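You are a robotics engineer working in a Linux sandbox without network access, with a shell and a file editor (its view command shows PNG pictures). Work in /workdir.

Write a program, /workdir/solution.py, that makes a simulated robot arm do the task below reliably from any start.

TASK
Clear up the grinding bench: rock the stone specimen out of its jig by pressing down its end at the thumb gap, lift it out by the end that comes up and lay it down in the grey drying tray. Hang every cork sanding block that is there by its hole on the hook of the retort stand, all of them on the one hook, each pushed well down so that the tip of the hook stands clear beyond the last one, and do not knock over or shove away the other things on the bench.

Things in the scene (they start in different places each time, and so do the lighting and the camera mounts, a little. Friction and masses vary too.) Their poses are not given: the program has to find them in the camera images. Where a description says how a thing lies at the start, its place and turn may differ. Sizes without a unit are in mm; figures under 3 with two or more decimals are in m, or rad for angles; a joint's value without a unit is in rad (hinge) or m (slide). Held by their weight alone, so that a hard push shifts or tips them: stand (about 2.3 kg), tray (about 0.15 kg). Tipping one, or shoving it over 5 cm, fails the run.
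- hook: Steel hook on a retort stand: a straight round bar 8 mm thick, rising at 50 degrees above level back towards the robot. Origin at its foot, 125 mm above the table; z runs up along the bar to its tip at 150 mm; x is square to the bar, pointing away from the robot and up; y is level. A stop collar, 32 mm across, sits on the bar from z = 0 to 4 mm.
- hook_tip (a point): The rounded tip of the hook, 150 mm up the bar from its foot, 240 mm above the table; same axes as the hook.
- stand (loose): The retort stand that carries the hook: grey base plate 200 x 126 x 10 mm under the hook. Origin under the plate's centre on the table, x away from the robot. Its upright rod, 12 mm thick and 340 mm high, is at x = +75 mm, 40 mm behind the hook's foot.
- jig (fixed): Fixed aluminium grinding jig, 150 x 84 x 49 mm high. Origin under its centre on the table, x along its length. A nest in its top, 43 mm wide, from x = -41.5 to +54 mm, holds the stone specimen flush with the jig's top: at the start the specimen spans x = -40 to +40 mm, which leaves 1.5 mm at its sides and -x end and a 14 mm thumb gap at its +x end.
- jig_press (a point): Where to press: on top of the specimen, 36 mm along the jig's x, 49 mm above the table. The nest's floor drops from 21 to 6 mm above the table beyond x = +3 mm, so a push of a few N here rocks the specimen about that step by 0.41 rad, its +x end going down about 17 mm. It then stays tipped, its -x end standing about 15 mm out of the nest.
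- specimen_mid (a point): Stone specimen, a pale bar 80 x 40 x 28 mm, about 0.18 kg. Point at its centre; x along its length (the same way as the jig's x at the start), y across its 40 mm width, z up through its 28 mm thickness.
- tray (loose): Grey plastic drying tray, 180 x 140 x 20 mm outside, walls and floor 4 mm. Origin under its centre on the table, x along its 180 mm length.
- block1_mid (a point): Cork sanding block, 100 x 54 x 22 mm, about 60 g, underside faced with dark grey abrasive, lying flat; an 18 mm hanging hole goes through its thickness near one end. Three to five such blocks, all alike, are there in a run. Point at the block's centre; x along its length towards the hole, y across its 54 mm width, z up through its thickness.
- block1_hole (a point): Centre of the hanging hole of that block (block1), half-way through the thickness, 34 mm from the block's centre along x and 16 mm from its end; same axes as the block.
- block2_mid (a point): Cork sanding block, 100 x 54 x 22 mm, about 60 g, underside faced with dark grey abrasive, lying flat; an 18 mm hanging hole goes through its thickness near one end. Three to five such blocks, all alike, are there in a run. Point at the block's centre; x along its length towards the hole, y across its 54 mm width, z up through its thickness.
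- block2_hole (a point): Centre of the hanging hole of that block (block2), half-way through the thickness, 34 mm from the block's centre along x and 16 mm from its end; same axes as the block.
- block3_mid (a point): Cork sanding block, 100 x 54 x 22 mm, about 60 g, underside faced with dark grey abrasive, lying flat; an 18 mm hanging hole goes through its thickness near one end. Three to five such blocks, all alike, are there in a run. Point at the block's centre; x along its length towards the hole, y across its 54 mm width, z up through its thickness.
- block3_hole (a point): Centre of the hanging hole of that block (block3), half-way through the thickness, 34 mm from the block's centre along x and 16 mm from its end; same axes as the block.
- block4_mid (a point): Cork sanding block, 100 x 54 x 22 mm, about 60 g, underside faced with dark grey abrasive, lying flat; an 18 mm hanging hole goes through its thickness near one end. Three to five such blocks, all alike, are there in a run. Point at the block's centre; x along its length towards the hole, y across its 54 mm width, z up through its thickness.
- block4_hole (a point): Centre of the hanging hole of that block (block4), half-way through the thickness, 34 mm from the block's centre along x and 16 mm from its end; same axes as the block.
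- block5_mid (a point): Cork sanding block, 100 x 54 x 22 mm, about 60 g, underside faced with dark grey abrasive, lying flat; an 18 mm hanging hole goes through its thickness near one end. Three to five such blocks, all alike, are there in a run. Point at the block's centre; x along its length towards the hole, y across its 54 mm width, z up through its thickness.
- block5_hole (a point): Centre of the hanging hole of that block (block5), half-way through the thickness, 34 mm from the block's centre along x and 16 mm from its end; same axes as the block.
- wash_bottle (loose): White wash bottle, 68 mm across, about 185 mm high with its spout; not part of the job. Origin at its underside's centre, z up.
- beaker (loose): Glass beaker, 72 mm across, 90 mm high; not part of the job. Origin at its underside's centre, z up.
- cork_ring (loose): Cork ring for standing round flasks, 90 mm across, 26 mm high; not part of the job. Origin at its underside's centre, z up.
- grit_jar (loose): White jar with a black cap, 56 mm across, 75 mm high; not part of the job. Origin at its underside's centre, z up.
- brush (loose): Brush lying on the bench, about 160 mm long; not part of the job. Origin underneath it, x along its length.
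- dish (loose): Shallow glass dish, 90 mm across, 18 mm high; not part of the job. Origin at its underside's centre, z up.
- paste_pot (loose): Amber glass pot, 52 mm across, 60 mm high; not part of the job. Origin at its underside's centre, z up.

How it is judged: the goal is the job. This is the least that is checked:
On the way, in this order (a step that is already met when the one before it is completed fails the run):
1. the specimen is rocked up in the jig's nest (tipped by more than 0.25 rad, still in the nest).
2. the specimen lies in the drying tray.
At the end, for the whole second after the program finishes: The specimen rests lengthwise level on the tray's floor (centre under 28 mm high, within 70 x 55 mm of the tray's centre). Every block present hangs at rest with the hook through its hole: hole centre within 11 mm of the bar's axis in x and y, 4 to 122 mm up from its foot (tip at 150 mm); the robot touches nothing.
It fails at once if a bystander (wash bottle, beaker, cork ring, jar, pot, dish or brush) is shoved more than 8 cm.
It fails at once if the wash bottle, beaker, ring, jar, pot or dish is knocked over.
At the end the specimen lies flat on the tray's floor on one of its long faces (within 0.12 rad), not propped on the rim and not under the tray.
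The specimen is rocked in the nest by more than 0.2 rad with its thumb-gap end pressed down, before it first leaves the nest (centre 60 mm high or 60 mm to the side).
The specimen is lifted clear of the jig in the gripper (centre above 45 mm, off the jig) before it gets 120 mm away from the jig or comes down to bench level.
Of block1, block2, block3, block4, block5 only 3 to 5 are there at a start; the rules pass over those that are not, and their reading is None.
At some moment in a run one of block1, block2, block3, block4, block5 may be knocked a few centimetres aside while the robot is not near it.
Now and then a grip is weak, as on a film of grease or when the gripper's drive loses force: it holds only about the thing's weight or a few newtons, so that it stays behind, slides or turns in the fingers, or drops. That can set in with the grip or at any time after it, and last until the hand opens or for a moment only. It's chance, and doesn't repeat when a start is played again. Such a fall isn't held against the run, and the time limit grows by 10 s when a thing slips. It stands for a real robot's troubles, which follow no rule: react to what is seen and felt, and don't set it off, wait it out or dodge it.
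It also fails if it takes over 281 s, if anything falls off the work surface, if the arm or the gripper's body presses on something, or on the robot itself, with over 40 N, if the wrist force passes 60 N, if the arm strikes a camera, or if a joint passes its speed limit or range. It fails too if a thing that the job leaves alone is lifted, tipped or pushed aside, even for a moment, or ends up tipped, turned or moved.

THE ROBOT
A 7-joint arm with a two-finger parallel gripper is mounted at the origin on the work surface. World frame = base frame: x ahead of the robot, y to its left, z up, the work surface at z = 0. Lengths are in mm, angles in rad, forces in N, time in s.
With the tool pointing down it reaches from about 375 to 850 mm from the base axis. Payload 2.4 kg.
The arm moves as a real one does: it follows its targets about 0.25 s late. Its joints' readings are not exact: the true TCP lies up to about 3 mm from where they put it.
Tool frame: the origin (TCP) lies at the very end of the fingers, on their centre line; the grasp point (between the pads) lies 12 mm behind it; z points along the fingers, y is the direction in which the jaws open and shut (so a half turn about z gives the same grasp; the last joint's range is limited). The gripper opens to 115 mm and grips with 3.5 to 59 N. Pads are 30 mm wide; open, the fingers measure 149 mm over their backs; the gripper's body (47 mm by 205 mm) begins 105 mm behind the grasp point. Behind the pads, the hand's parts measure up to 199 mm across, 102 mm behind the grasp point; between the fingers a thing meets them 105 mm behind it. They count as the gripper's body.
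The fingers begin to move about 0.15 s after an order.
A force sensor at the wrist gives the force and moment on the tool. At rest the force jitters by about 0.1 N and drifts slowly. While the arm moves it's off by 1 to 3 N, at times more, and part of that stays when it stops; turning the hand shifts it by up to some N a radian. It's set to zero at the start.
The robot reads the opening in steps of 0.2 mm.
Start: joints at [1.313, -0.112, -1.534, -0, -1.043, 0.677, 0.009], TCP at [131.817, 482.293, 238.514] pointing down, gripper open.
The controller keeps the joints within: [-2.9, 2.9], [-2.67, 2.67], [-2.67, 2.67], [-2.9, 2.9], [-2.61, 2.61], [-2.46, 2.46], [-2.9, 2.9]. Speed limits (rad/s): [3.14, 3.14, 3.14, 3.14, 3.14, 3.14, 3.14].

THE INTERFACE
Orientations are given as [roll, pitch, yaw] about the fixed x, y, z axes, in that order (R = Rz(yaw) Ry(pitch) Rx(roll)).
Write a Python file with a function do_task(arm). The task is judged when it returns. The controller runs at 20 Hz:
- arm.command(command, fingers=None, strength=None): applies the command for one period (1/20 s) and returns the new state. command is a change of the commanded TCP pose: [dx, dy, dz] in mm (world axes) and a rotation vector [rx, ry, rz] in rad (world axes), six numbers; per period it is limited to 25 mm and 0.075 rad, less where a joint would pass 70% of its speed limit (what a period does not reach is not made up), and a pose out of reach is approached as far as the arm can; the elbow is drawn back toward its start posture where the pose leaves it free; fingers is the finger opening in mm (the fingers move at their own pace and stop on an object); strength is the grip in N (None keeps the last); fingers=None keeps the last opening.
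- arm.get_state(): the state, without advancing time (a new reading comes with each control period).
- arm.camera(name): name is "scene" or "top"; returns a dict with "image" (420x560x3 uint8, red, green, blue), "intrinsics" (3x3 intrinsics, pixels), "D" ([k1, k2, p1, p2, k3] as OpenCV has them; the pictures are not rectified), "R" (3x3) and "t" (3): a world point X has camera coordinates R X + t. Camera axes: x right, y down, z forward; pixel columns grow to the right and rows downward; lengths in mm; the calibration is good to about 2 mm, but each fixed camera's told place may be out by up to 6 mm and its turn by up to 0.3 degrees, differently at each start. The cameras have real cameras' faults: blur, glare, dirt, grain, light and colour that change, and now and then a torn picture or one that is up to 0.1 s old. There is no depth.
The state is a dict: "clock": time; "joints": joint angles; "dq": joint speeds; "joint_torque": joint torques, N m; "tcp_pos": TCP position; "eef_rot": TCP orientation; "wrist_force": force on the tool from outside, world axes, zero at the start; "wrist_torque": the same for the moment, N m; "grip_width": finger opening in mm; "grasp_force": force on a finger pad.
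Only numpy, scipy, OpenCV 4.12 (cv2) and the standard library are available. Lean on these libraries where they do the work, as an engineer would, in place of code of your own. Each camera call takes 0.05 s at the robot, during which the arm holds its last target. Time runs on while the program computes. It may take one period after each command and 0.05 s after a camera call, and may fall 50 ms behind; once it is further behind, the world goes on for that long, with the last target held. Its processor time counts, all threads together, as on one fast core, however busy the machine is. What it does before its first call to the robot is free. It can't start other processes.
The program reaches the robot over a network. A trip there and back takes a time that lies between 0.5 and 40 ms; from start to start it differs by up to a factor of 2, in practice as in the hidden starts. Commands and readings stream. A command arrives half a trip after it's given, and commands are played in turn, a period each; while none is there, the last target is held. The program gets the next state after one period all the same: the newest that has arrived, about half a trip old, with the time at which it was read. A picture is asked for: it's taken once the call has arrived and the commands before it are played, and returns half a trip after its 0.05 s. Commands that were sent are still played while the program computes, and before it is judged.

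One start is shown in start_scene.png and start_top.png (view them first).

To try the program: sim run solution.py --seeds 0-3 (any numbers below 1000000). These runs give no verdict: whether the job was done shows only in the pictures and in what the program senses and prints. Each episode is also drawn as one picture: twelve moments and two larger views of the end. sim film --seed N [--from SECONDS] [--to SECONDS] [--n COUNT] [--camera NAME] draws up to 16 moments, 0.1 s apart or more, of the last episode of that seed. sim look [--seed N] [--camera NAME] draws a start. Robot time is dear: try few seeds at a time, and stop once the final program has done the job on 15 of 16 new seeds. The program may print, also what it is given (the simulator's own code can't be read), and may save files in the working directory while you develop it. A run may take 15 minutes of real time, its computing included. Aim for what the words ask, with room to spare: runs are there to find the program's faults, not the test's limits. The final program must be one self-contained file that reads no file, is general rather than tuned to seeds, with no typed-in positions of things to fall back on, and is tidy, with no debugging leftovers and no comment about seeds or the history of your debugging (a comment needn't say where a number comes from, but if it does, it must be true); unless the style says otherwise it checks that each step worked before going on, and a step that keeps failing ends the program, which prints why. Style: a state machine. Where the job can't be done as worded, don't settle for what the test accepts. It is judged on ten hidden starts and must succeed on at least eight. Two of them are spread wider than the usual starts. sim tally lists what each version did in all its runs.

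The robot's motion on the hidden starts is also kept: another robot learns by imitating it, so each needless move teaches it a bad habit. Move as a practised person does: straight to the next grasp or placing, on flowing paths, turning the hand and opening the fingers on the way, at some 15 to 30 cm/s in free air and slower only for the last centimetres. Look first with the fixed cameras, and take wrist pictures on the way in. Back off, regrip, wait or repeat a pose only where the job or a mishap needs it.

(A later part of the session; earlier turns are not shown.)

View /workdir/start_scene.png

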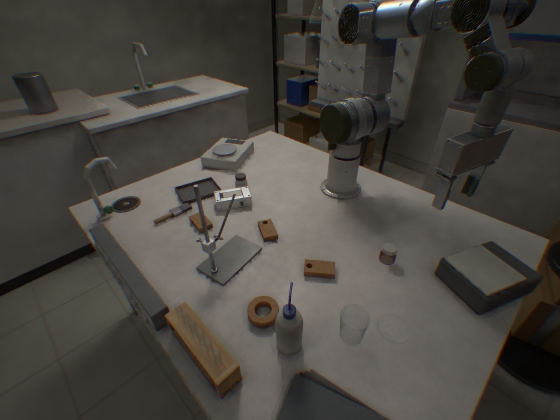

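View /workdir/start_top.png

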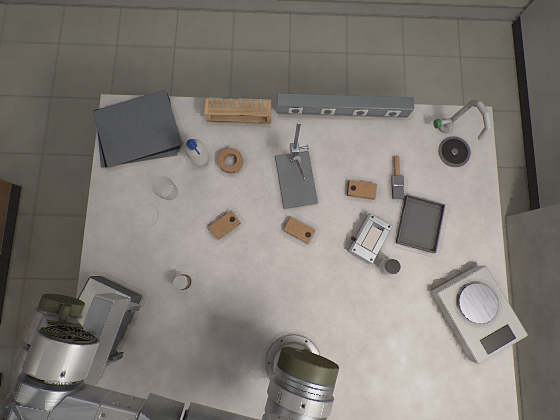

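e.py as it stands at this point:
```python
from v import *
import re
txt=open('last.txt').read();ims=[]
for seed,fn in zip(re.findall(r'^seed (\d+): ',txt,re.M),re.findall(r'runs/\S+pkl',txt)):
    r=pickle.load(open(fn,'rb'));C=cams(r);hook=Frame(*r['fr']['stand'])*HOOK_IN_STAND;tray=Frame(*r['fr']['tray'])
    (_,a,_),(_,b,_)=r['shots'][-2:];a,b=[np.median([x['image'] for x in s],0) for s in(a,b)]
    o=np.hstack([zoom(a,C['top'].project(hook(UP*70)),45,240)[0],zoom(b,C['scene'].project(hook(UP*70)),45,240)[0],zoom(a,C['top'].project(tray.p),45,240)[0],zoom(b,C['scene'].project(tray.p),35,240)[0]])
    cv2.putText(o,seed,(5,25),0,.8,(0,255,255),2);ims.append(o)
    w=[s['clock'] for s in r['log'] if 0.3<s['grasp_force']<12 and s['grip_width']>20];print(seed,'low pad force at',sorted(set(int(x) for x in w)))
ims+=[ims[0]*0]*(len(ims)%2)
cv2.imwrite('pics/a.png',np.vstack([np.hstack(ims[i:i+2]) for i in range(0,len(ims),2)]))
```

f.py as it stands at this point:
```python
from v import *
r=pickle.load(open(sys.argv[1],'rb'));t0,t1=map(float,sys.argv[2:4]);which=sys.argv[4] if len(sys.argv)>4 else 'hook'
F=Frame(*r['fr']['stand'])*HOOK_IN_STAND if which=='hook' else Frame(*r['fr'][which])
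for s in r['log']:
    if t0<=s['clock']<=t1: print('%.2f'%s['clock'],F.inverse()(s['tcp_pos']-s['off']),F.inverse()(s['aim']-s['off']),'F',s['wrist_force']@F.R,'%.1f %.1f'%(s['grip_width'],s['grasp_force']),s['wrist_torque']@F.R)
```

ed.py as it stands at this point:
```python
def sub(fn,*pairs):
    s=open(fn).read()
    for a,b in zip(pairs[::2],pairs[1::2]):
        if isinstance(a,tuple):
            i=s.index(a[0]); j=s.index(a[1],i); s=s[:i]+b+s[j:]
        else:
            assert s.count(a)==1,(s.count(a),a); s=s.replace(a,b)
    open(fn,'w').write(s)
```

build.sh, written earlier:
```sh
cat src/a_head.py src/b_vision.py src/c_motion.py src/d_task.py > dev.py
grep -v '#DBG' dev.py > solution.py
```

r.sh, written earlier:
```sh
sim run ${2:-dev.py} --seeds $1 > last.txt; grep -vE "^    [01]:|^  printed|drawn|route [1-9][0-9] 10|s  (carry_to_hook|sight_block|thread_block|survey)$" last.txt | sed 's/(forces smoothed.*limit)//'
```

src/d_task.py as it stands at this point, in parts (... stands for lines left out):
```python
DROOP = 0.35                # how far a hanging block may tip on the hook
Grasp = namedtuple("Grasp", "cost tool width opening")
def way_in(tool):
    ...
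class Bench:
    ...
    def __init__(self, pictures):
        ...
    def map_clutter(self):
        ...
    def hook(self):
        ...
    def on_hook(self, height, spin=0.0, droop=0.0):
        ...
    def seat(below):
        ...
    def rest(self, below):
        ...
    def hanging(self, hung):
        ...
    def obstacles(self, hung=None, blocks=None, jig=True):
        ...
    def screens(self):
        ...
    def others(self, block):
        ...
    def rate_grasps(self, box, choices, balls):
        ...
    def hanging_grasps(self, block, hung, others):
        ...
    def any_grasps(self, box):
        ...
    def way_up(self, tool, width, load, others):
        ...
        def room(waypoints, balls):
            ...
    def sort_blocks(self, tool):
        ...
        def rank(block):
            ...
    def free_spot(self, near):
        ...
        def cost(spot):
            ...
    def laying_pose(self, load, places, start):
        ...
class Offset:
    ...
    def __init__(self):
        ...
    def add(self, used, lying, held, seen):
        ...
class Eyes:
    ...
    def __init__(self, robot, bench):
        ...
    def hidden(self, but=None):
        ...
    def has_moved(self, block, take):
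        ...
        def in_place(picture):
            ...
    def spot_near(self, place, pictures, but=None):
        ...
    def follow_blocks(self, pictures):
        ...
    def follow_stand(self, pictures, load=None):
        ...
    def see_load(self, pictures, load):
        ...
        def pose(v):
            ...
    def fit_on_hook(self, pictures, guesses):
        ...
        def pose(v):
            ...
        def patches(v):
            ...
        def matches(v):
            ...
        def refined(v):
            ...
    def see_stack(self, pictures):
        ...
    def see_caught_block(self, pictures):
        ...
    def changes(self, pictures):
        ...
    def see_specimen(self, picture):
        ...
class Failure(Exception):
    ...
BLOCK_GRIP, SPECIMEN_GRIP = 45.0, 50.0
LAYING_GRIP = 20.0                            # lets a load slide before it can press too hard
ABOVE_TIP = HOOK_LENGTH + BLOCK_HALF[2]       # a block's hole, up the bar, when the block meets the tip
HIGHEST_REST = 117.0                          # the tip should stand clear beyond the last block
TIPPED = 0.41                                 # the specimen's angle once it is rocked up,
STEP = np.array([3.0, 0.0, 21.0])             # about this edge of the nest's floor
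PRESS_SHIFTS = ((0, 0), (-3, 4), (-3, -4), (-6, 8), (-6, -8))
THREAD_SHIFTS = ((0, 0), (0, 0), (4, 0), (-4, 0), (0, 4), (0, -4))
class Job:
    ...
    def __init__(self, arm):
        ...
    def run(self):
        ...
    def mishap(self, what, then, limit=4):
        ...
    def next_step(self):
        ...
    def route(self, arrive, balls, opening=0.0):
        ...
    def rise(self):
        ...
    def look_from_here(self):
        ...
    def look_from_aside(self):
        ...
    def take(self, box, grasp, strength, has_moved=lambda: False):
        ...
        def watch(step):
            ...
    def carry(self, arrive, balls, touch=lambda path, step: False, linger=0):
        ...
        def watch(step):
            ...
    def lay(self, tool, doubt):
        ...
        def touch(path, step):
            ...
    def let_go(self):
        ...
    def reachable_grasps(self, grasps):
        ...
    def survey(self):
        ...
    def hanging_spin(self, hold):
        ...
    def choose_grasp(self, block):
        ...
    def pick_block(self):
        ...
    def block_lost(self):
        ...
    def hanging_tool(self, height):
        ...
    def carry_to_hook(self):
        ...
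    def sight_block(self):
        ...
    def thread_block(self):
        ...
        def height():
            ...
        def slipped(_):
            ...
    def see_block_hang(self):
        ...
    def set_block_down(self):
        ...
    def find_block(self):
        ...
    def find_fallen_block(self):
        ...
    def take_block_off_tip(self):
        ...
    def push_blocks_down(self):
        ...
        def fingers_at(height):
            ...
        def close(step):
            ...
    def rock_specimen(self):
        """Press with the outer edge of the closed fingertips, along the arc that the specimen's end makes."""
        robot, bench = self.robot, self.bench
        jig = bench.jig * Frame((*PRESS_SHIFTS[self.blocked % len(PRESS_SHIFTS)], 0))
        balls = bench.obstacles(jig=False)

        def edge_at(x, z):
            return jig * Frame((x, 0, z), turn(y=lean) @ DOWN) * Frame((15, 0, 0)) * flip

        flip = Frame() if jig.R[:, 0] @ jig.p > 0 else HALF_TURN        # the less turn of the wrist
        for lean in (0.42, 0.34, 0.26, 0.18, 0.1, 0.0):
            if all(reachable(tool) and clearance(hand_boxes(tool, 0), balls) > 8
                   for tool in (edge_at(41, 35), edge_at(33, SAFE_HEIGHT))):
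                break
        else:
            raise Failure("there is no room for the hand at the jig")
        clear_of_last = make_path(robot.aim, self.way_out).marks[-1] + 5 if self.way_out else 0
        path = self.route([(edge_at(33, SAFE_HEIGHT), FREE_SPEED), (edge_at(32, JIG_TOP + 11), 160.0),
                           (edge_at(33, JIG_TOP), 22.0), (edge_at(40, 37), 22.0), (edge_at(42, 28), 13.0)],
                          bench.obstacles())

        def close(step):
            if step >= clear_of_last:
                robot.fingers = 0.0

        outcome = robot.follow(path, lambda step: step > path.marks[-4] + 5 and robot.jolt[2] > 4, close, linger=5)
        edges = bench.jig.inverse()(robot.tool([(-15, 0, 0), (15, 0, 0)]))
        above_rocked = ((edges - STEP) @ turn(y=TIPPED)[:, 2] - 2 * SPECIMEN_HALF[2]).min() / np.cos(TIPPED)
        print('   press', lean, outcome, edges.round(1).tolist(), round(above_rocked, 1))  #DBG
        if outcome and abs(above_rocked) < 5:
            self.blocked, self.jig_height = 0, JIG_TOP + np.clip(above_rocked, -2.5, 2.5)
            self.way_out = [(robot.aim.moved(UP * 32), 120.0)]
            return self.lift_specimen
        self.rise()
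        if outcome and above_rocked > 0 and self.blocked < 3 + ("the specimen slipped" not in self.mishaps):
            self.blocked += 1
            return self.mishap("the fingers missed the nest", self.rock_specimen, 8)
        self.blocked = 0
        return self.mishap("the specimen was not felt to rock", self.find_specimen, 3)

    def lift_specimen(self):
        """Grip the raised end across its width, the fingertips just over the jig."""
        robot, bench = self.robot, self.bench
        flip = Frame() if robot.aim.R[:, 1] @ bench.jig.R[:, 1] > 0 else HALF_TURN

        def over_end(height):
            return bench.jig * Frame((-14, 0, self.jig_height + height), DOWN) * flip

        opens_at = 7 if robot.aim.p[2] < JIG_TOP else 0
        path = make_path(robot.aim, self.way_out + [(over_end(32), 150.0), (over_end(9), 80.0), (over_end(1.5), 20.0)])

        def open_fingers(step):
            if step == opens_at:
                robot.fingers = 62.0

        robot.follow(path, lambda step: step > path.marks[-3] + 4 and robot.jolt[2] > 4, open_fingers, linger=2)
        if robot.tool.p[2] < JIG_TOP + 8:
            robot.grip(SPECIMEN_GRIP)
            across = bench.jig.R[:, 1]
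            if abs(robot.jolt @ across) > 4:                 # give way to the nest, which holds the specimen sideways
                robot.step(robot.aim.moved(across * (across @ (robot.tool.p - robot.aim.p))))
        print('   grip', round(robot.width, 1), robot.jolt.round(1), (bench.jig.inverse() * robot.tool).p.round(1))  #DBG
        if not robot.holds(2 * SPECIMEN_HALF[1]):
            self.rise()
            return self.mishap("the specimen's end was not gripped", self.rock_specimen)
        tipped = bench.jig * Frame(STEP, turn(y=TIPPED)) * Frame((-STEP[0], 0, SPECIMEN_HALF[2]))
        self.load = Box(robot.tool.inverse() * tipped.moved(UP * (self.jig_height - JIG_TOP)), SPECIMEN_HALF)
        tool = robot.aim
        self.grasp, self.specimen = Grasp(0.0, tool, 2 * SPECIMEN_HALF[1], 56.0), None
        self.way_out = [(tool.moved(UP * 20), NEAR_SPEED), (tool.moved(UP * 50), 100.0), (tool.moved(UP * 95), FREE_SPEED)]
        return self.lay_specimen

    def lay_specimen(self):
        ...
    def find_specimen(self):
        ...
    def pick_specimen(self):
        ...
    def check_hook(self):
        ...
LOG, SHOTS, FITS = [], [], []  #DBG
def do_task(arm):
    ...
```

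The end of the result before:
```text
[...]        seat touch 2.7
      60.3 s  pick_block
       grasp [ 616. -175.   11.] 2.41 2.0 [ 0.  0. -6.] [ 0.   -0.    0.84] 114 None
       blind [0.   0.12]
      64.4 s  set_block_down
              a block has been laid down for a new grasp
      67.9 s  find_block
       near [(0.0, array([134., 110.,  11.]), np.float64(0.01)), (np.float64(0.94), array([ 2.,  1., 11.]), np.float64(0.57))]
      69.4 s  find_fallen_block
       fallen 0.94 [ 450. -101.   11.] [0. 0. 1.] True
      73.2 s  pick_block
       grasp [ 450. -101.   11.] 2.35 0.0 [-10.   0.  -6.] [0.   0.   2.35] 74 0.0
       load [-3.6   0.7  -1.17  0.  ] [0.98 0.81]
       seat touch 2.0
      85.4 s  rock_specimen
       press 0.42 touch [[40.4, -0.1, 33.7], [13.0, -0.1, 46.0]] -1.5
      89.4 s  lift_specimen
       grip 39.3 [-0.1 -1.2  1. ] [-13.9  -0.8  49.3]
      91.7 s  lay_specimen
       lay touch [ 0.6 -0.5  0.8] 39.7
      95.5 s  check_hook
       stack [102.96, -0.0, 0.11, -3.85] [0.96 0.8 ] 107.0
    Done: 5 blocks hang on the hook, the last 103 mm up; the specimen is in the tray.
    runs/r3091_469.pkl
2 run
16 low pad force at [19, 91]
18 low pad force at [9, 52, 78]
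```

```bash
cd /workdir && cat dev.py > inj2.py && cat >> inj2.py <<'E'

def INJECT(job):
    global HIGHEST_REST
    HIGHEST_REST=10
    push=job.push_blocks_down; rock=job.rock_specimen
    def push_blocks_down():
        global HIGHEST_REST
        HIGHEST_REST=117; return push()
    n=[0]
    def rock_specimen():
        n[0]+=1; real=job.bench.jig
        if n[0]==1: job.bench.jig=real*Frame((0,13,0))
        o=rock(); job.bench.jig=real; return o
    job.push_blocks_down=push_blocks_down; job.rock_specimen=rock_specimen
E
sh r.sh 19,21 inj2.py | grep -vE " (est|stand) "; python3 e.py
```

View /workdir/pics/a.png

```text
seed 19: stopped at 59.32 s: the force at the wrist passed 60 N (59.32 s, 1.01 s of it while the program computed)
  peaks : {'wrist_N': 60.58, 'joint_speed': 0.57}
       0.0 s  pick_block
       grasp [334. 287.  11.] 2.71 0.0 [-10.   0.  -6.] [ 0.   -0.    2.71] 74 0.0
       load [-0.15  3.82 -1.5  -0.  ] [0.9  0.89]
       seat touch -0.9
      12.1 s  pick_block
       grasp [483. 507.  11.] -3.1 0.0 [-10.   0.  -6.] [ 0.   -0.    3.18] 74 0.0
       load [ 0.61 -0.91 -1.66 -0.01] [0.91 0.9 ]
       near [(np.float64(0.99), array([-32., -15.,   0.]), np.float64(1.0)), (np.float64(0.98), array([-31., -17.,   0.]), np.float64(0.75))]
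       seat touch -1.0
      25.3 s  pick_block
       grasp [486. 352.  11.] -0.91 0.0 [-10.   0.  -6.] [ 0.   -0.   -0.91] 74 0.0
       load [-0.9   0.9  -2.87 -0.02] [0.95 0.9 ]
       seat touch -0.7
      34.8 s  pick_block
       grasp [487. -36.  11.] -1.13 0.0 [-10.   0.  -6.] [ 0.   -0.   -1.13] 74 0.0
       load [-0.09 -0.27 -0.88 -0.02] [0.96 0.9 ]
       seat touch 1.2
      43.7 s  pick_block
       grasp [ 616. -291.   11.] -1.71 0.0 [-10.  -0.  -6.] [ 0.   -0.   -1.71] 74 0.0
       load [ 2.16 -0.1   0.09 -0.02] [0.96 0.89]
       seat touch 1.1
      53.6 s  rock_specimen
       press 0.42 touch [[34.1, -0.0, 47.7], [6.8, -0.0, 60.0]] 9.7
              the fingers missed the nest
      56.7 s  rock_specimen
       press 0.42 touch [[32.3, 3.1, 43.0], [4.9, 3.1, 55.3]] 4.2
      58.8 s  lift_specimen
    runs/r3220_566.pkl
seed 21: ran (63.19 s, 1.27 s of it while the program computed)
  peaks : {'wrist_N': 15.64, 'joint_speed': 0.41}
       0.0 s  pick_block
       grasp [348. 311.  11.] 0.78 0.0 [-10.   0.  -6.] [ 0.   -0.    0.78] 67 0.0
       load [-2.8  -2.04  4.19  0.04] [0.95 0.91]
       seat touch 3.3
      10.6 s  pick_block
       grasp [459.  -1.  11.] 1.55 0.0 [-10.   0.  -6.] [ 0.   -0.    1.55] 73 0.0
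              the grip gave way
       load [ 0.48 -0.11  3.07  0.02] [0.97 0.91]
       seat touch 2.3
      21.7 s  pick_block
       grasp [ 613. -121.   11.] -1.51 0.0 [-10.   0.  -6.] [ 0.   -0.   -1.51] 74 0.0
       blind [0.   0.19]
              the grip gave way
              the grip gave way
       load [0.86 0.19 4.14 0.  ] [0.97 0.92]
       seat touch 2.1
      33.7 s  rock_specimen
       press 0.42 touch [[33.9, -0.2, 47.3], [6.5, -0.2, 59.6]] 9.2
              the fingers missed the nest
      37.5 s  rock_specimen
       press 0.42 touch [[38.0, 2.5, 35.8], [10.6, 2.6, 47.9]] -0.5
      40.2 s  lift_specimen
       grip 39.2 [ 0.4 -0.1  0.9] [-14.    0.1  49.7]
      42.6 s  lay_specimen
       lay touch [ 1.8 -1.   1.6] 39.7
      46.5 s  check_hook
       stack [63.33, -0.02, 0.15, -1.42] [0.85 0.94] 63.0
       stack [63.36, -0.02, 0.15, -1.42] [0.84 0.94] 63.0
      52.1 s  push_blocks_down
              the blocks had to be pushed down
      59.7 s  check_hook
       stack [62.77, -0.06, 0.12, -1.41] [0.81 0.91] 63.0
    Done: 3 blocks hang on the hook, the last 63 mm up; the specimen is in the tray.
    runs/r3203_804.pkl
2 run
19 low pad force at [4]
21 low pad force at [14, 25, 26, 59, 60]
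```

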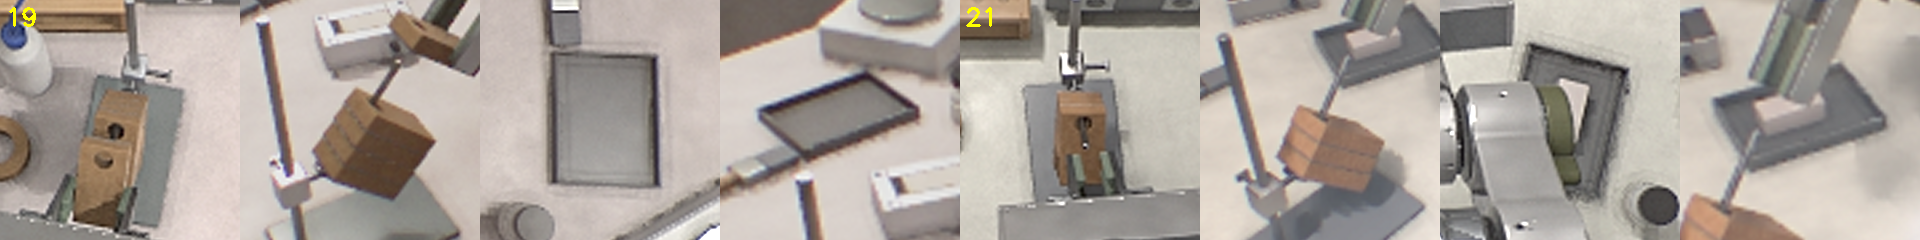

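```bash
cd /workdir && python3 f.py runs/r3220_566.pkl 56.0 59.4 jig; python3 f.py runs/r3203_804.pkl 38.4 41.2 jig
```

```text
56.02 [19.52 15.09 78.31] [18.77 13.   61.  ] F [ 0.44 -1.62 -0.47] 0.5 0.0 [-0.04 -0.49  0.02]
56.08 [18.79 14.6  73.68] [18.87 13.   59.9 ] F [ 0.24 -1.65 -1.55] 0.5 0.0 [-0.05 -0.47 -0.  ]
56.12 [18.63 14.17 70.06] [18.98 13.   58.81] F [ 0.17 -1.28 -0.9 ] 0.5 0.0 [-0.06 -0.49 -0.  ]
56.17 [18.8  13.84 67.31] [19.13 13.   57.73] F [ 0.81 -0.74 -1.15] 0.5 0.0 [-0.04 -0.49  0.  ]
56.23 [19.05 13.58 65.15] [19.34 13.   56.67] F [ 0.52 -0.73 -1.01] 0.5 0.0 [-0.05 -0.49  0.01]
56.27 [19.25 13.41 63.33] [19.61 13.   55.63] F [ 1.23 -0.94 -0.63] 0.5 0.0 [-0.05 -0.49 -0.  ]
56.33 [19.39 13.28 61.7 ] [19.94 13.   54.61] F [ 0.58 -0.99 -0.59] 0.5 0.0 [-0.06 -0.47 -0.01]
56.38 [19.5  13.19 60.19] [20.34 13.   53.61] F [ 0.42 -1.33 -0.74] 0.5 0.0 [-0.05 -0.48 -0.01]
56.42 [19.64 13.13 58.79] [20.81 13.   52.63] F [ 0.09 -0.81 -0.75] 0.5 0.0 [-0.05 -0.46  0.  ]
56.48 [19.83 13.09 57.48] [21.32 13.   51.67] F [ 0.32 -1.05 -0.47] 0.5 0.0 [-0.03 -0.47 -0.02]
56.52 [20.07 13.06 56.24] [21.87 13.   50.71] F [ 0.17 -0.91 -0.52] 0.5 0.0 [-0.05 -0.47 -0.02]
56.58 [20.34 13.03 55.03] [22.43 13.   49.76] F [ 0.77 -0.93 -0.22] 0.5 0.0 [-0.06 -0.49 -0.01]
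56.62 [20.38 13.02 53.87] [22.98 13.   48.81] F [ 2.35 -1.31  4.89] 0.5 3.1 [-0.01 -0.29  0.  ]
56.67 [20.44 12.99 53.83] [20.82 12.97 55.3 ] F [ 0.99 -0.81  7.71] 0.5 4.0 [ 0.16  0.24 -0.04]
56.73 [20.41 13.01 53.58] [20.82 12.97 55.52] F [ 2.72 -1.09 17.28] 0.5 9.2 [ 0.14  0.68 -0.02]
56.77 [20.41 12.99 53.65] [20.82 12.97 56.16] F [ 1.56 -0.66 14.64] 0.5 7.5 [ 0.22  0.55 -0.05]
56.83 [20.4  13.   53.57] [20.82 12.97 57.78] F [ 2.67 -0.99 17.42] 0.5 9.3 [ 0.16  0.65 -0.02]
56.88 [20.41 13.   53.65] [20.82 12.97 60.8 ] F [ 1.98 -0.86 14.65] 0.5 7.6 [ 0.18  0.57 -0.04]
56.92 [20.41 13.   53.59] [20.82 12.97 65.66] F [ 2.8  -0.89 16.69] 0.5 8.8 [ 0.19  0.61 -0.03]
56.98 [20.41 13.01 53.7 ] [20.82 12.97 72.45] F [ 2.08 -0.98 12.59] 0.5 6.6 [ 0.15  0.36 -0.03]
57.02 [20.42 13.01 53.9 ] [20.82 12.97 81.16] F [ 1.53 -0.85  6.04] 0.5 3.4 [ 0.03 -0.06 -0.01]
57.08 [20.24 13.02 54.59] [20.67 12.67 91.4 ] F [ 1.24 -0.75 -1.65] 0.5 0.0 [-0.05 -0.6  -0.02]
57.12 [18.48 13.09 57.68] [ 20.3   11.94 102.11] F [ 0.37 -1.43 -2.66] 0.5 0.0 [-0.03 -0.55 -0.01]
57.17 [17.21 13.09 64.09] [ 19.71  10.78 111.72] F [ 0.06 -0.81 -2.07] 0.5 0.0 [-0.06 -0.45 -0.02]
57.23 [18.18 12.99 72.81] [ 19.03   9.5  118.96] F [ 0.9  -1.38 -0.69] 0.5 0.0 [-0.03 -0.49 -0.02]
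57.27 [19.87 12.5  82.79] [ 18.35   8.22 123.22] F [ 1.22 -0.9  -0.43] 0.5 0.0 [-0.04 -0.5  -0.02]
57.33 [20.99 11.7  92.87] [ 17.64   6.94 124.42] F [ 1.52 -1.63 -0.41] 0.5 0.0 [-0.04 -0.48 -0.01]
57.38 [ 21.43  10.79 101.91] [ 16.92   5.66 122.54] F [ 0.7  -0.67 -0.13] 0.5 0.0 [-0.07 -0.45 -0.01]
57.42 [ 21.38   9.81 109.12] [ 16.34   4.68 117.78] F [ 1.27 -1.09  0.17] 0.5 0.0 [-0.04 -0.44 -0.01]
57.48 [ 20.9    8.76 114.02] [ 15.97   4.13 110.98] F [ 0.72 -0.77  0.63] 0.5 0.0 [-0.04 -0.42 -0.02]
57.52 [ 20.18   7.65 116.42] [ 15.8    4.   103.17] F [ 0.29 -1.25  0.26] 0.5 0.0 [-0.05 -0.42 -0.02]
57.58 [ 19.64   6.69 116.8 ] [15.69  4.   95.29] F [ 0.37 -1.21 -0.19] 0.5 0.0 [-0.04 -0.42 -0.  ]
57.62 [ 19.33   5.81 115.94] [15.61  4.   87.86] F [ 1.73 -1.02 -0.1 ] 0.5 0.0 [-0.06 -0.56 -0.  ]
57.67 [ 17.41   5.16 113.87] [15.54  4.   81.21] F [-0.36 -0.68  0.32] 0.5 0.0 [-0.07 -0.37 -0.02]
57.73 [ 16.95   4.79 109.69] [15.5   4.   75.55] F [ 0.09 -1.02  0.77] 0.5 0.0 [-0.06 -0.41 -0.02]
57.77 [ 17.32   4.59 103.5 ] [15.49  4.   70.87] F [ 0.78 -0.7  -0.22] 0.5 0.0 [-0.07 -0.49 -0.01]
57.83 [16.74  4.48 96.34] [15.52  4.   67.18] F [ 1.01 -1.69 -0.96] 0.5 0.0 [-0.07 -0.48 -0.02]
57.88 [15.61  4.4  89.26] [15.57  4.   64.47] F [ 0.75 -1.01 -1.65] 0.5 0.0 [-0.04 -0.48 -0.01]
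57.92 [14.86  4.36 82.91] [15.65  4.   62.63] F [ 0.11 -0.31 -0.91] 0.5 0.0 [-0.05 -0.5   0.01]
57.98 [14.66  4.32 77.56] [15.74  4.   61.33] F [ 0.34 -0.04 -0.98] 0.5 0.0 [-0.05 -0.51 -0.01]
58.02 [14.75  4.29 73.25] [15.84  4.   60.24] F [ 0.93  0.06 -1.37] 0.5 0.0 [-0.06 -0.49  0.01]
58.08 [14.96  4.27 69.85] [15.94  4.   59.14] F [ 1.03 -1.58 -0.91] 0.5 0.0 [-0.05 -0.49  0.01]
58.12 [15.22  4.1  67.18] [16.08  4.   58.06] F [ 0.15 -0.98 -0.18] 0.5 0.0 [-0.07 -0.5   0.01]
58.17 [15.5   4.   65.04] [16.27  4.   56.99] F [ 0.73 -0.87 -0.9 ] 0.5 0.0 [-0.07 -0.48  0.01]
58.23 [15.8   3.99 63.27] [16.52  4.   55.94] F [ 0.5  -1.02 -0.78] 0.5 0.0 [-0.04 -0.48 -0.02]
58.27 [16.03  3.99 61.7 ] [16.83  4.   54.92] F [ 0.76 -1.19 -0.7 ] 0.5 0.0 [-0.03 -0.49  0.01]
58.33 [16.22  3.99 60.26] [17.21  4.   53.91] F [ 0.4  -1.17 -0.43] 0.5 0.0 [-0.05 -0.47  0.01]
58.38 [16.41  3.97 58.92] [17.66  4.   52.93] F [ 1.02 -0.43 -0.78] 0.5 0.0 [-0.06 -0.47 -0.  ]
58.42 [16.63  3.96 57.66] [18.16  4.   51.96] F [ 0.97 -0.99 -0.69] 0.5 0.0 [-0.05 -0.48 -0.02]
58.48 [16.89  3.97 56.46] [18.7  4.  51. ] F [ 0.95 -0.95 -0.6 ] 0.5 0.0 [-0.04 -0.48 -0.  ]
58.52 [17.17  3.95 55.27] [19.26  4.   50.05] F [ 0.86 -1.26 -0.66] 0.5 0.0 [-0.04 -0.47  0.01]
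58.58 [17.34  3.94 54.05] [19.81  4.   49.1 ] F [ 0.58 -1.38 -0.04] 0.5 0.5 [-0.06 -0.48  0.01]
58.62 [17.32  3.54 53.02] [20.36  4.   48.15] F [ 1.12 -3.4   1.21] 0.5 1.6 [-0.61 -0.33  0.2 ]
58.67 [17.4   3.12 51.97] [20.92  4.   47.2 ] F [ 0.49 -3.26  1.74] 0.5 1.0 [-0.21 -0.4   0.07]
58.73 [17.86  3.13 50.49] [21.46  4.   46.26] F [ 1.9  -2.66  4.31] 0.5 2.6 [-0.48 -0.47  0.19]
58.77 [18.62  3.11 49.15] [18.17  2.67 51.88] F [ 2.36 -3.22  3.3 ] 0.5 2.4 [-0.48 -0.6   0.21]
58.83 [19.18  3.08 48.01] [18.17  2.67 52.17] F [ 3.68 -2.83  3.06] 0.5 2.2 [-0.4  -0.72  0.14]
58.88 [19.4   3.07 47.36] [18.17  2.67 53.03] F [ 4.44 -3.11  2.69] 0.5 2.6 [-0.47 -0.91  0.21]
58.92 [19.28  3.08 47.6 ] [18.17  2.67 54.74] F [ 2.41 -3.33 -1.12] 0.5 1.2 [-0.51 -0.92  0.16]
58.98 [19.24  3.08 47.61] [18.17  2.67 57.31] F [ 2.86 -3.26  0.5 ] 0.5 1.2 [-0.46 -0.79  0.13]
59.02 [19.25  2.14 47.67] [18.17  2.67 60.74] F [ 1.88 -7.01 -2.19] 2.5 3.4 [-1.45 -0.85  0.54]
59.08 [19.22 -0.15 47.78] [18.01  2.66 64.84] F [  1.19 -11.46  -6.85] 7.1 5.1 [-2.43 -1.18  0.9 ]
59.12 [19.23 -2.52 47.98] [17.46  2.61 69.3 ] F [ -1.01 -14.09 -18.05] 12.4 43.0 [-3.1  -1.65  1.23]
59.17 [19.21 -2.55 47.99] [16.28  2.51 73.58] F [ -0.01 -12.29 -23.8 ] 12.4 44.8 [-2.9  -2.43  1.08]
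59.23 [19.22 -2.55 48.06] [14.39  2.36 77.27] F [ -1.94 -14.02 -43.05] 12.4 44.6 [-3.34 -3.61  1.25]
59.27 [19.23 -2.56 48.11] [11.79  2.14 80.09] F [ -3.08 -12.44 -57.3 ] 12.4 44.3 [-2.99 -4.51  1.1 ]
38.44 [ 19.33   6.21 117.  ] [15.7   4.   95.33] F [-0.63 -1.84 -0.06] 0.5 0.0 [-0.04 -0.43 -0.06]
38.49 [ 18.64   5.45 115.99] [15.61  4.   87.9 ] F [ 0.18 -2.14 -0.67] 0.5 0.0 [-0.08 -0.54 -0.05]
38.54 [ 16.87   5.21 114.23] [15.54  4.   81.24] F [-1.43 -1.33  0.48] 0.5 0.0 [-0.03 -0.34 -0.07]
38.59 [ 16.68   4.65 110.49] [15.5   4.   75.57] F [-0.53 -2.1  -0.27] 0.5 0.0 [-0.07 -0.47 -0.03]
38.64 [ 16.5    4.29 105.37] [15.49  4.   70.89] F [-0.32 -2.44  0.23] 0.5 0.0 [-0.04 -0.39 -0.08]
38.69 [16.52  3.97 98.89] [15.52  4.   67.19] F [ 0.   -1.38  0.13] 0.5 0.0 [-0.04 -0.49 -0.06]
38.74 [15.92  3.9  91.7 ] [15.57  4.   64.48] F [-0.56 -2.05 -1.01] 0.5 0.0 [-0.06 -0.48 -0.05]
38.79 [15.05  3.94 84.71] [15.64  4.   62.64] F [-0.36 -1.83 -1.39] 0.5 0.0 [-0.03 -0.47 -0.07]
38.84 [14.44  3.91 78.68] [15.74  4.   61.34] F [-0.48 -1.47 -1.01] 0.5 0.0 [-0.04 -0.51 -0.06]
38.89 [14.28  3.78 73.91] [15.84  4.   60.24] F [-1.12 -2.11 -0.9 ] 0.5 0.0 [-0.03 -0.48 -0.07]
38.94 [14.48  3.59 70.35] [15.94  4.   59.15] F [-0.86 -2.   -1.27] 0.5 0.0 [-0.04 -0.49 -0.06]
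38.99 [14.84  3.39 67.69] [16.08  4.   58.06] F [-1.28 -1.19 -0.94] 0.5 0.0 [-0.05 -0.48 -0.07]
39.04 [15.2   3.21 65.64] [16.26  4.   57.  ] F [-0.89 -1.33 -0.69] 0.5 0.0 [-0.03 -0.5  -0.05]
39.09 [15.54  3.15 63.9 ] [16.52  4.   55.95] F [-1.06 -1.3  -0.49] 0.5 0.0 [-0.04 -0.48 -0.08]
39.14 [15.83  3.3  62.29] [16.83  4.   54.92] F [-1.01 -1.97 -0.5 ] 0.5 0.0 [-0.04 -0.49 -0.06]
39.19 [16.06  3.45 60.78] [17.21  4.   53.92] F [-0.73 -1.72  0.04] 0.5 0.0 [-0.04 -0.49 -0.06]
39.24 [16.25  3.58 59.34] [17.66  4.   52.93] F [-0.13 -1.26 -0.47] 0.5 0.0 [-0.05 -0.47 -0.06]
39.29 [16.45  3.62 58.01] [18.16  4.   51.96] F [-0.38 -1.65 -0.51] 0.5 0.0 [-0.03 -0.48 -0.08]
39.34 [16.66  3.62 56.73] [18.7   4.   51.01] F [-1.26 -1.57 -0.86] 0.5 0.0 [-0.03 -0.47 -0.07]
39.39 [16.77  3.68 55.41] [19.25  4.   50.06] F [-0.4  -1.59 -0.87] 0.5 0.0 [-0.04 -0.47 -0.04]
39.44 [16.74  3.8  53.93] [19.81  4.   49.11] F [-0.85 -1.66 -0.47] 0.5 0.0 [-0.03 -0.48 -0.07]
39.49 [16.92  3.88 52.4 ] [20.36  4.   48.16] F [ 0.07 -1.87  0.58] 0.5 0.7 [-0.04 -0.56 -0.05]
39.54 [17.52  3.85 50.88] [20.92  4.   47.21] F [ 1.91 -1.75  1.55] 0.5 1.4 [-0.01 -0.8  -0.09]
39.59 [18.29  3.81 49.68] [21.46  4.   46.27] F [ 2.11 -1.46  2.22] 0.5 1.5 [-0.02 -0.84 -0.08]
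39.64 [18.89  3.75 48.76] [21.96  4.   45.36] F [ 1.91 -1.44  1.81] 0.5 1.2 [ 0.01 -0.82 -0.09]
39.69 [19.36  3.58 47.94] [22.42  4.   44.48] F [ 1.22 -1.51  1.05] 0.5 1.0 [ 0.04 -0.74 -0.1 ]
39.74 [19.84  3.34 47.04] [22.81  4.   43.65] F [ 1.18 -1.48  1.19] 0.5 0.8 [ 0.01 -0.69 -0.07]
39.79 [20.47  3.15 46.06] [23.15  4.   42.87] F [ 0.53 -1.09  0.74] 0.5 0.6 [ 0.03 -0.71 -0.07]
39.84 [21.12  3.04 45.12] [23.43  4.   42.13] F [ 0.52 -1.52  0.58] 0.5 0.6 [ 0.05 -0.67 -0.09]
39.89 [21.67  2.83 44.26] [23.65  4.   41.44] F [ 0.18 -1.39  0.18] 0.5 0.5 [-0.02 -0.64 -0.07]
39.94 [22.09  2.68 43.56] [23.82  4.   40.78] F [ 0.59 -1.58  0.11] 0.5 0.6 [-0.02 -0.69 -0.06]
39.99 [22.43  2.62 43.  ] [23.97  4.   40.14] F [ 0.83 -2.02  0.4 ] 0.5 0.7 [-0.04 -0.69 -0.04]
40.04 [22.68  2.63 42.72] [24.11  4.   39.5 ] F [ 1.14 -1.89  2.71] 0.5 1.7 [-0.06 -0.5  -0.06]
40.09 [23.11  2.63 42.53] [24.25  4.   38.87] F [ 1.28 -1.66  3.31] 0.5 1.8 [-0.01 -0.51 -0.08]
40.14 [23.47  2.58 42.31] [24.39  4.   38.24] F [ 1.48 -1.03  4.86] 0.5 2.8 [ 0.1  -0.4  -0.12]
40.19 [23.85  2.58 42.12] [24.53  4.   37.6 ] F [ 1.79 -1.19  5.9 ] 0.5 3.5 [ 0.09 -0.33 -0.12]
40.24 [24.33  2.57 41.86] [24.04  2.68 43.61] F [ 2.22 -1.26  7.56] 0.5 4.4 [ 0.13 -0.25 -0.1 ]
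40.29 [24.68  2.59 41.7 ] [24.04  2.68 43.89] F [ 2.7  -1.57  9.41] 0.5 5.1 [ 0.04 -0.14 -0.08]
40.34 [24.77  2.61 41.69] [24.04  2.68 44.75] F [ 2.34 -1.51  7.51] 0.5 4.2 [ 0.01 -0.23 -0.08]
40.39 [24.76  2.58 41.71] [24.04  2.68 46.47] F [ 2.24 -0.72  6.48] 0.5 3.8 [ 0.21 -0.35 -0.16]
40.44 [24.76  2.58 41.74] [24.04  2.68 49.04] F [ 1.74 -1.39  5.4 ] 0.5 3.1 [ 0.11 -0.43 -0.12]
40.49 [24.75  2.61 41.76] [24.04  2.68 52.47] F [ 1.72 -1.33  4.08] 0.5 2.5 [-0.05 -0.49 -0.05]
40.54 [24.71  2.59 41.83] [23.85  2.66 56.58] F [ 1.61 -1.33  2.06] 0.5 1.6 [ 0.02 -0.69 -0.06]
40.59 [24.64  2.6  41.95] [23.19  2.62 61.14] F [ 1.65 -1.31  0.24] 0.5 0.9 [-0.   -0.9  -0.08]
40.64 [23.84  2.84 42.77] [21.79  2.52 65.61] F [ 1.16 -2.19 -1.09] 0.5 0.0 [-0.1  -0.66 -0.04]
40.69 [21.61  3.58 45.33] [19.54  2.36 69.61] F [-1.61 -1.25 -1.71] 0.5 0.0 [ 0.02 -0.4  -0.07]
40.74 [21.94  3.61 49.79] [16.44  2.14 72.87] F [ 0.59 -2.16 -1.8 ] 0.5 0.0 [-0.08 -0.6  -0.05]
40.79 [22.5   4.03 55.79] [12.5   1.86 75.37] F [-0.21 -2.13 -0.22] 0.5 0.0 [-0.04 -0.44 -0.07]
40.84 [23.8   4.56 60.9 ] [ 7.78  1.53 77.07] F [ 0.18 -2.22 -0.04] 1.8 0.0 [-0.02 -0.54 -0.08]
40.89 [23.14  5.04 64.9 ] [ 7.78  1.53 77.07] F [ 0.34 -1.04 -0.31] 6.3 0.0 [ 0.01 -0.52 -0.06]
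40.94 [20.7   4.75 68.82] [ 2.75  1.18 77.91] F [-0.78 -1.59 -0.57] 12.0 0.0 [ 0.01 -0.4  -0.08]
40.99 [18.4   3.67 72.83] [ 2.75  1.18 77.91] F [-0.2  -1.61 -0.05] 17.9 0.0 [-0.05 -0.35 -0.07]
41.04 [16.55  2.79 76.25] [-2.03  0.84 77.92] F [-0.13 -1.04  0.54] 24.1 0.0 [-0.05 -0.32 -0.05]
41.09 [14.48  2.54 78.65] [-2.03  0.84 77.92] F [ 0.32 -0.51  0.49] 30.2 0.0 [-0.04 -0.31 -0.05]
41.14 [11.96  2.53 80.16] [-6.06  0.56 77.16] F [-0.11 -1.63 -0.07] 36.4 0.0 [ 0.   -0.27 -0.07]
41.19 [ 9.34  2.36 81.08] [-9.24  0.33 75.72] F [-0.13 -1.66  0.41] 42.7 0.0 [-0.02 -0.23 -0.05]
```

```bash
cd /workdir && python3 - <<'E'
from ed import sub
sub('src/d_task.py',
'''        opens_at = 7 if robot.aim.p[2] < JIG_TOP else 0
''','''        leaving_nest = max(robot.tool.p[2] + 3, JIG_TOP - 1)
''',
'''        def open_fingers(step):
            if step == opens_at:
''','''        def open_fingers(_):
            if robot.tool.p[2] > leaving_nest:
''',
'abs(above_rocked) < 5:','abs(above_rocked) < 4:')
E
sh build.sh; cat dev.py > x.py; sed -n '/^def INJECT/,$p' inj2.py | sed 's/^    HIGHEST_REST=10/    pass/' >> x.py; mv x.py inj2.py; sh r.sh 19 inj2.py | grep -vE " (est|stand|grasp|load|seat) "; python3 f.py runs/r3220_566.pkl 57.9 66 jig | awk 'NR%2==0'
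```

```text
seed 19: ran (72.13 s, 1.09 s of it while the program computed)
  peaks : {'wrist_N': 16.48, 'joint_speed': 0.57}
       0.0 s  pick_block
      12.1 s  pick_block
              the grip gave way
       near [(np.float64(0.99), array([-32., -15.,   0.]), np.float64(1.0)), (np.float64(0.97), array([-31., -17.,   0.]), np.float64(0.76))]
      26.3 s  pick_block
      35.8 s  pick_block
      44.7 s  pick_block
      54.7 s  rock_specimen
       press 0.42 touch [[34.1, -0.0, 47.7], [6.8, -0.0, 60.0]] 9.7
              the fingers missed the nest
      57.8 s  rock_specimen
       press 0.42 touch [[32.3, 3.1, 43.0], [4.9, 3.2, 55.3]] 4.2
              the fingers missed the nest
      59.9 s  rock_specimen
       press 0.42 touch [[35.8, -4.2, 36.6], [8.5, -4.2, 48.9]] -0.7
      62.6 s  lift_specimen
       grip 39.2 [-1.7 -3.9  1.4] [-13.6  -1.3  50.2]
      64.9 s  lay_specimen
       lay touch [ 0.9 -0.9  1.4] 39.7
      68.9 s  check_hook
       stack [104.78, -0.0, 0.12, -3.55] [0.95 0.94] 107.0
    Done: 5 blocks hang on the hook, the last 105 mm up; the specimen is in the tray.
    runs/r3220_566.pkl
1 run
57.97 [20.4  13.01 53.58] [20.79 13.   57.83] F [ 2.72 -1.05 17.28] 0.5 9.1 [ 0.17  0.61 -0.04]
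58.07 [20.41 13.01 53.6 ] [20.79 13.   65.71] F [ 2.65 -0.94 16.35] 0.5 8.7 [ 0.18  0.58 -0.03]
58.17 [20.42 13.01 53.9 ] [20.79 13.   81.21] F [ 1.56 -0.98  5.91] 0.5 3.3 [ 0.04 -0.1  -0.01]
58.27 [18.33 13.1  57.82] [ 20.27  11.96 102.15] F [ 0.27 -1.03 -2.95] 0.5 0.0 [-0.06 -0.52 -0.02]
58.37 [18.27 13.01 73.07] [ 19.01   9.52 118.98] F [ 0.9  -0.16 -1.94] 0.5 0.0 [-0.03 -0.49 -0.01]
58.47 [20.99 11.75 93.05] [ 17.63   6.94 124.42] F [ 0.75 -0.81 -0.45] 0.5 0.0 [-0.05 -0.47 -0.01]
58.57 [ 21.33   9.84 109.2 ] [ 16.34   4.68 117.77] F [ 0.98 -1.32 -0.07] 0.5 0.0 [-0.05 -0.44 -0.  ]
58.67 [ 20.15   7.67 116.46] [ 15.8    4.   103.14] F [ 1.1  -1.13  0.52] 0.5 0.0 [-0.06 -0.42  0.01]
58.77 [ 19.3    5.82 115.94] [15.6   4.   87.84] F [ 2.18 -1.57 -0.46] 0.5 0.0 [-0.06 -0.58  0.01]
58.87 [ 16.98   4.79 109.72] [15.5   4.   75.53] F [ 0.51 -0.99  0.91] 0.5 0.0 [-0.05 -0.38 -0.  ]
58.97 [16.73  4.49 96.32] [15.52  4.   67.17] F [ 2.14 -1.78 -0.74] 0.5 0.0 [-0.06 -0.49 -0.01]
59.07 [14.85  4.35 82.88] [15.65  4.   62.63] F [-0.06 -2.06 -1.02] 0.5 0.0 [-0.06 -0.48 -0.  ]
59.17 [14.76  4.29 73.23] [15.84  4.   60.23] F [ 0.16 -0.31 -1.2 ] 0.5 0.0 [-0.05 -0.5  -0.  ]
59.27 [15.21  4.1  67.18] [16.08  4.   58.06] F [-0.   -0.96 -0.87] 0.5 0.0 [-0.06 -0.5  -0.01]
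59.37 [15.79  3.98 63.26] [16.52  4.   55.94] F [ 0.57 -0.7  -0.66] 0.5 0.0 [-0.06 -0.47  0.01]
59.47 [16.22  3.98 60.26] [17.21  4.   53.91] F [ 0.41 -1.23 -0.79] 0.5 0.0 [-0.06 -0.47 -0.02]
59.57 [16.63  3.97 57.66] [18.16  4.   51.96] F [ 0.46 -1.19 -0.77] 0.5 0.0 [-0.04 -0.48  0.  ]
59.67 [17.17  3.96 55.27] [19.26  4.   50.05] F [ 0.67 -1.45 -0.7 ] 0.5 0.0 [-0.07 -0.48 -0.01]
59.77 [17.34  3.47 52.98] [20.37  4.   48.15] F [ 0.89 -3.73  1.63] 0.5 1.2 [-0.57 -0.33  0.22]
59.87 [17.93  3.18 50.48] [21.46  4.   46.26] F [ 2.41 -2.47  3.41] 0.5 2.4 [-0.4  -0.5   0.16]
59.97 [19.18  3.13 47.96] [18.52  2.71 51.99] F [ 2.48 -2.66  2.24] 0.5 2.1 [-0.39 -0.73  0.15]
60.07 [19.27  3.13 47.62] [18.52  2.71 54.25] F [ 2.17 -2.99 -1.58] 0.5 1.1 [-0.5  -0.87  0.14]
60.17 [19.18  3.12 47.75] [18.52  2.71 62.13] F [ 1.28 -2.08 -1.46] 0.5 0.6 [-0.29 -0.69  0.07]
60.27 [18.1   3.14 49.87] [18.52  2.71 77.63] F [ 1.77 -2.12 -2.31] 0.5 0.5 [-0.29 -0.7   0.08]
60.37 [16.58  3.4  58.83] [18.3   2.06 99.  ] F [ 0.25 -1.04 -1.61] 0.5 0.0 [-0.06 -0.49 -0.03]
60.47 [17.96  3.33 73.55] [ 17.68   0.3  116.96] F [ 0.69 -0.54 -0.68] 0.5 0.0 [-0.05 -0.49 -0.03]
60.57 [19.03  2.46 91.85] [ 16.96  -1.61 123.62] F [ 1.56 -1.34 -0.69] 0.5 0.0 [-0.04 -0.46 -0.01]
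60.67 [ 19.77   0.74 107.83] [ 16.22  -3.37 118.07] F [ 1.21 -1.03  0.45] 0.5 0.0 [-0.04 -0.44  0.01]
60.77 [ 19.27  -0.98 115.78] [ 15.81  -4.   103.83] F [ 1.01 -0.95  0.58] 0.5 0.0 [-0.04 -0.44 -0.01]
60.87 [ 18.39  -2.4  115.25] [15.61 -4.   88.44] F [ 1.84 -1.05 -0.95] 0.5 0.0 [-0.05 -0.56 -0.01]
60.97 [ 17.05  -3.39 110.69] [15.5  -4.   75.96] F [ 0.81 -0.59  0.78] 0.5 0.0 [-0.04 -0.37  0.  ]
61.07 [16.81 -3.63 96.96] [15.51 -4.   67.43] F [ 1.13 -0.92 -0.31] 0.5 0.0 [-0.06 -0.49  0.  ]
61.17 [14.66 -3.74 83.23] [15.64 -4.   62.75] F [ 0.28 -1.37 -1.29] 0.5 0.0 [-0.06 -0.48 -0.01]
61.27 [14.7  -3.81 73.51] [15.83 -4.   60.33] F [ 0.71 -0.88 -1.22] 0.5 0.0 [-0.03 -0.48 -0.01]
61.37 [15.17 -3.87 67.36] [16.07 -4.   58.15] F [ 0.55 -1.07 -1.16] 0.5 0.0 [-0.05 -0.49 -0.02]
61.47 [15.74 -3.9  63.39] [16.49 -4.   56.03] F [ 0.66 -0.72 -0.81] 0.5 0.0 [-0.07 -0.48 -0.01]
61.57 [16.2  -3.93 60.37] [17.18 -4.   53.99] F [ 0.5  -0.65 -0.44] 0.5 0.0 [-0.04 -0.48 -0.  ]
61.67 [16.61 -3.94 57.76] [18.12 -4.   52.04] F [ 0.42 -0.86 -0.47] 0.5 0.0 [-0.05 -0.49 -0.01]
61.77 [17.14 -3.97 55.37] [19.21 -4.   50.13] F [ 0.18 -0.82 -0.63] 0.5 0.0 [-0.05 -0.47 -0.01]
61.87 [18.32 -4.   52.84] [20.32 -4.   48.23] F [ 2.5  -1.5  -0.09] 0.5 0.3 [-0.02 -0.65 -0.  ]
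61.97 [19.73 -4.03 50.28] [21.42 -4.   46.34] F [ 4.34 -0.87  1.41] 0.5 1.4 [-0.06 -0.99 -0.  ]
62.07 [18.42 -4.06 47.58] [22.38 -4.   44.55] F [ 1.92 -0.97 -0.31] 0.5 0.2 [-0.08 -0.6   0.01]
62.17 [18.55 -4.05 45.7 ] [23.13 -4.   42.93] F [ 1.31 -1.5  -0.55] 0.5 0.3 [-0.11 -0.57  0.02]
62.27 [20.24 -4.07 44.47] [23.63 -4.   41.49] F [ 1.47 -0.98 -0.47] 0.5 0.1 [-0.05 -0.55 -0.  ]
62.37 [21.51 -4.13 43.32] [23.95 -4.   40.19] F [ 1.21 -0.96 -0.38] 0.5 0.0 [-0.07 -0.5  -0.03]
62.47 [22.06 -4.15 42.9 ] [24.24 -4.   38.92] F [ 0.75 -0.97  3.68] 0.5 1.9 [-0.03 -0.06 -0.  ]
62.57 [22.12 -4.17 42.76] [21.82 -4.16 44.28] F [ 0.11 -1.    9.49] 0.5 4.7 [ 0.05  0.53 -0.  ]
62.67 [22.16 -4.17 42.74] [21.82 -4.16 45.42] F [-0.6  -0.9  10.02] 0.5 4.8 [ 0.04  0.7  -0.02]
62.77 [22.17 -4.18 42.76] [21.82 -4.16 49.71] F [-0.89 -0.93  9.1 ] 0.5 4.4 [ 0.02  0.73 -0.01]
62.87 [22.7  -4.18 42.78] [21.64 -4.14 57.25] F [ 0.21 -0.9   5.71] 0.5 2.9 [ 0.    0.21 -0.01]
62.97 [23.22 -4.14 43.82] [19.73 -3.92 66.23] F [ 1.51 -1.29 -2.16] 0.5 0.0 [-0.06 -0.6  -0.01]
63.07 [22.21 -4.14 51.7 ] [14.75 -3.34 73.36] F [ 1.56 -0.85 -1.78] 0.5 0.0 [-0.05 -0.56  0.  ]
63.17 [22.65 -4.26 62.86] [ 6.68 -2.4  77.38] F [ 1.42 -0.88 -0.02] 0.5 0.0 [-0.05 -0.48  0.01]
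63.27 [18.88 -4.46 69.64] [-2.54 -1.33 78.09] F [ 1.2  -0.57 -1.14] 2.5 0.0 [-0.04 -0.43 -0.01]
63.37 [12.73 -4.91 76.34] [-9.38 -0.54 75.83] F [ 1.5  -0.83 -0.66] 12.9 0.0 [-0.06 -0.32 -0.02]
63.47 [ 5.63 -4.24 81.57] [-13.07  -0.11  70.99] F [ 1.66 -1.79  0.12] 25.1 0.0 [-0.05 -0.17 -0.01]
63.57 [-1.46 -3.26 82.38] [-14.     0.    64.63] F [ 0.95 -0.92  0.41] 37.5 0.0 [-0.02 -0.04 -0.03]
63.67 [-6.57 -2.61 79.05] [-14.     0.    59.11] F [-0.15 -1.36 -0.09] 49.8 0.0 [-0.03  0.01 -0.01]
63.77 [-10.29  -2.29  73.37] [-14.     0.    55.31] F [ 0.53 -1.01 -1.21] 59.9 0.0 [-0.03  0.03 -0.  ]
63.87 [-12.69  -1.84  67.15] [-14.     0.    52.95] F [ 0.87 -1.12 -0.87] 61.8 0.0 [-0.04  0.07  0.  ]
63.97 [-13.1   -1.08  60.74] [-14.     0.    51.35] F [ 0.68 -0.74 -1.18] 61.9 0.0 [-0.03  0.   -0.03]
64.07 [-13.94  -0.68  56.38] [-14.     0.    50.33] F [ 0.27 -1.01 -0.97] 61.9 0.0 [-0.04  0.04 -0.02]
64.17 [-13.32  -0.51  54.26] [-14.     0.    49.87] F [ 0.7  -1.02 -0.62] 61.9 0.0 [-0.05  0.01  0.01]
64.27 [-13.3   -0.34  52.84] [-14.     0.    49.81] F [ 0.84 -0.93 -0.74] 61.9 0.0 [-0.03  0.02 -0.02]
64.37 [-13.24  -0.23  52.04] [-14.     0.    49.81] F [ 0.86 -0.9  -0.28] 61.9 0.0 [-0.05  0.01 -0.  ]
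64.47 [-13.2   -0.17  51.61] [-14.     0.    49.81] F [ 0.63 -1.02 -0.51] 61.9 0.0 [-0.04  0.02  0.  ]
64.57 [-13.22  -0.12  51.2 ] [-14.     0.    49.81] F [ 1.09 -0.62 -0.4 ] 59.9 0.0 [-0.04  0.02 -0.01]
64.67 [-13.65  -0.07  50.53] [-14.     0.    49.81] F [ 0.56 -1.04 -0.67] 49.6 0.0 [-0.06  0.01 -0.01]
64.77 [-13.59  -1.29  50.3 ] [-14.     0.    49.81] F [ 1.27 -5.3  -0.95] 39.2 50.1 [-0.89 -0.03  0.03]
64.87 [-13.62  -1.3   50.23] [-14.    -1.29  49.81] F [ 0.65 -5.15  0.95] 39.2 50.0 [-0.96  0.06  0.02]
64.97 [-13.62  -1.29  50.22] [-14.    -1.29  50.23] F [ 0.5  -5.12  1.33] 39.2 50.0 [-1.02  0.13 -0.01]
65.07 [-13.62  -1.31  50.19] [-14.    -1.29  51.84] F [ 0.43 -4.59  1.25] 39.2 50.0 [-0.84  0.11  0.  ]
65.17 [-13.63  -1.31  50.17] [-14.    -1.29  54.73] F [ 0.33 -4.49  1.28] 39.2 50.0 [-0.86  0.11 -0.  ]
65.27 [-13.62  -1.31  50.17] [-14.    -1.29  58.81] F [ 0.43 -4.42  1.43] 39.2 50.0 [-0.83  0.12 -0.02]
65.37 [-13.79  -1.3   50.27] [-14.    -1.29  63.48] F [ 2.64 -4.61 -1.07] 39.2 50.0 [-0.9  -0.35 -0.01]
65.47 [-17.06  -1.31  52.87] [-14.    -1.29  69.25] F [ 0.41 -5.32 -2.27] 39.2 50.0 [-1.02  0.04  0.02]
65.57 [-16.49  -1.28  58.79] [-14.    -1.29  76.58] F [ 0.44 -5.1  -2.02] 39.2 50.0 [-0.96  0.07  0.03]
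65.67 [-14.79  -1.22  66.  ] [-14.    -1.29  86.02] F [ 1.14 -4.07 -1.92] 39.2 50.0 [-0.85  0.03  0.02]
65.77 [-14.48  -1.14  73.62] [-14.    -1.29  99.81] F [ 0.86 -4.02 -2.69] 39.2 50.0 [-0.87  0.05 -0.04]
65.87 [-14.58  -1.    83.03] [-13.49  -3.36 116.28] F [-0.02 -4.11 -2.32] 39.2 50.0 [-0.79  0.06 -0.11]
65.97 [-14.15  -0.75  95.61] [-11.42 -11.88 130.44] F [ 1.5  -1.46 -1.79] 39.2 50.0 [-0.09  0.08  0.03]
```

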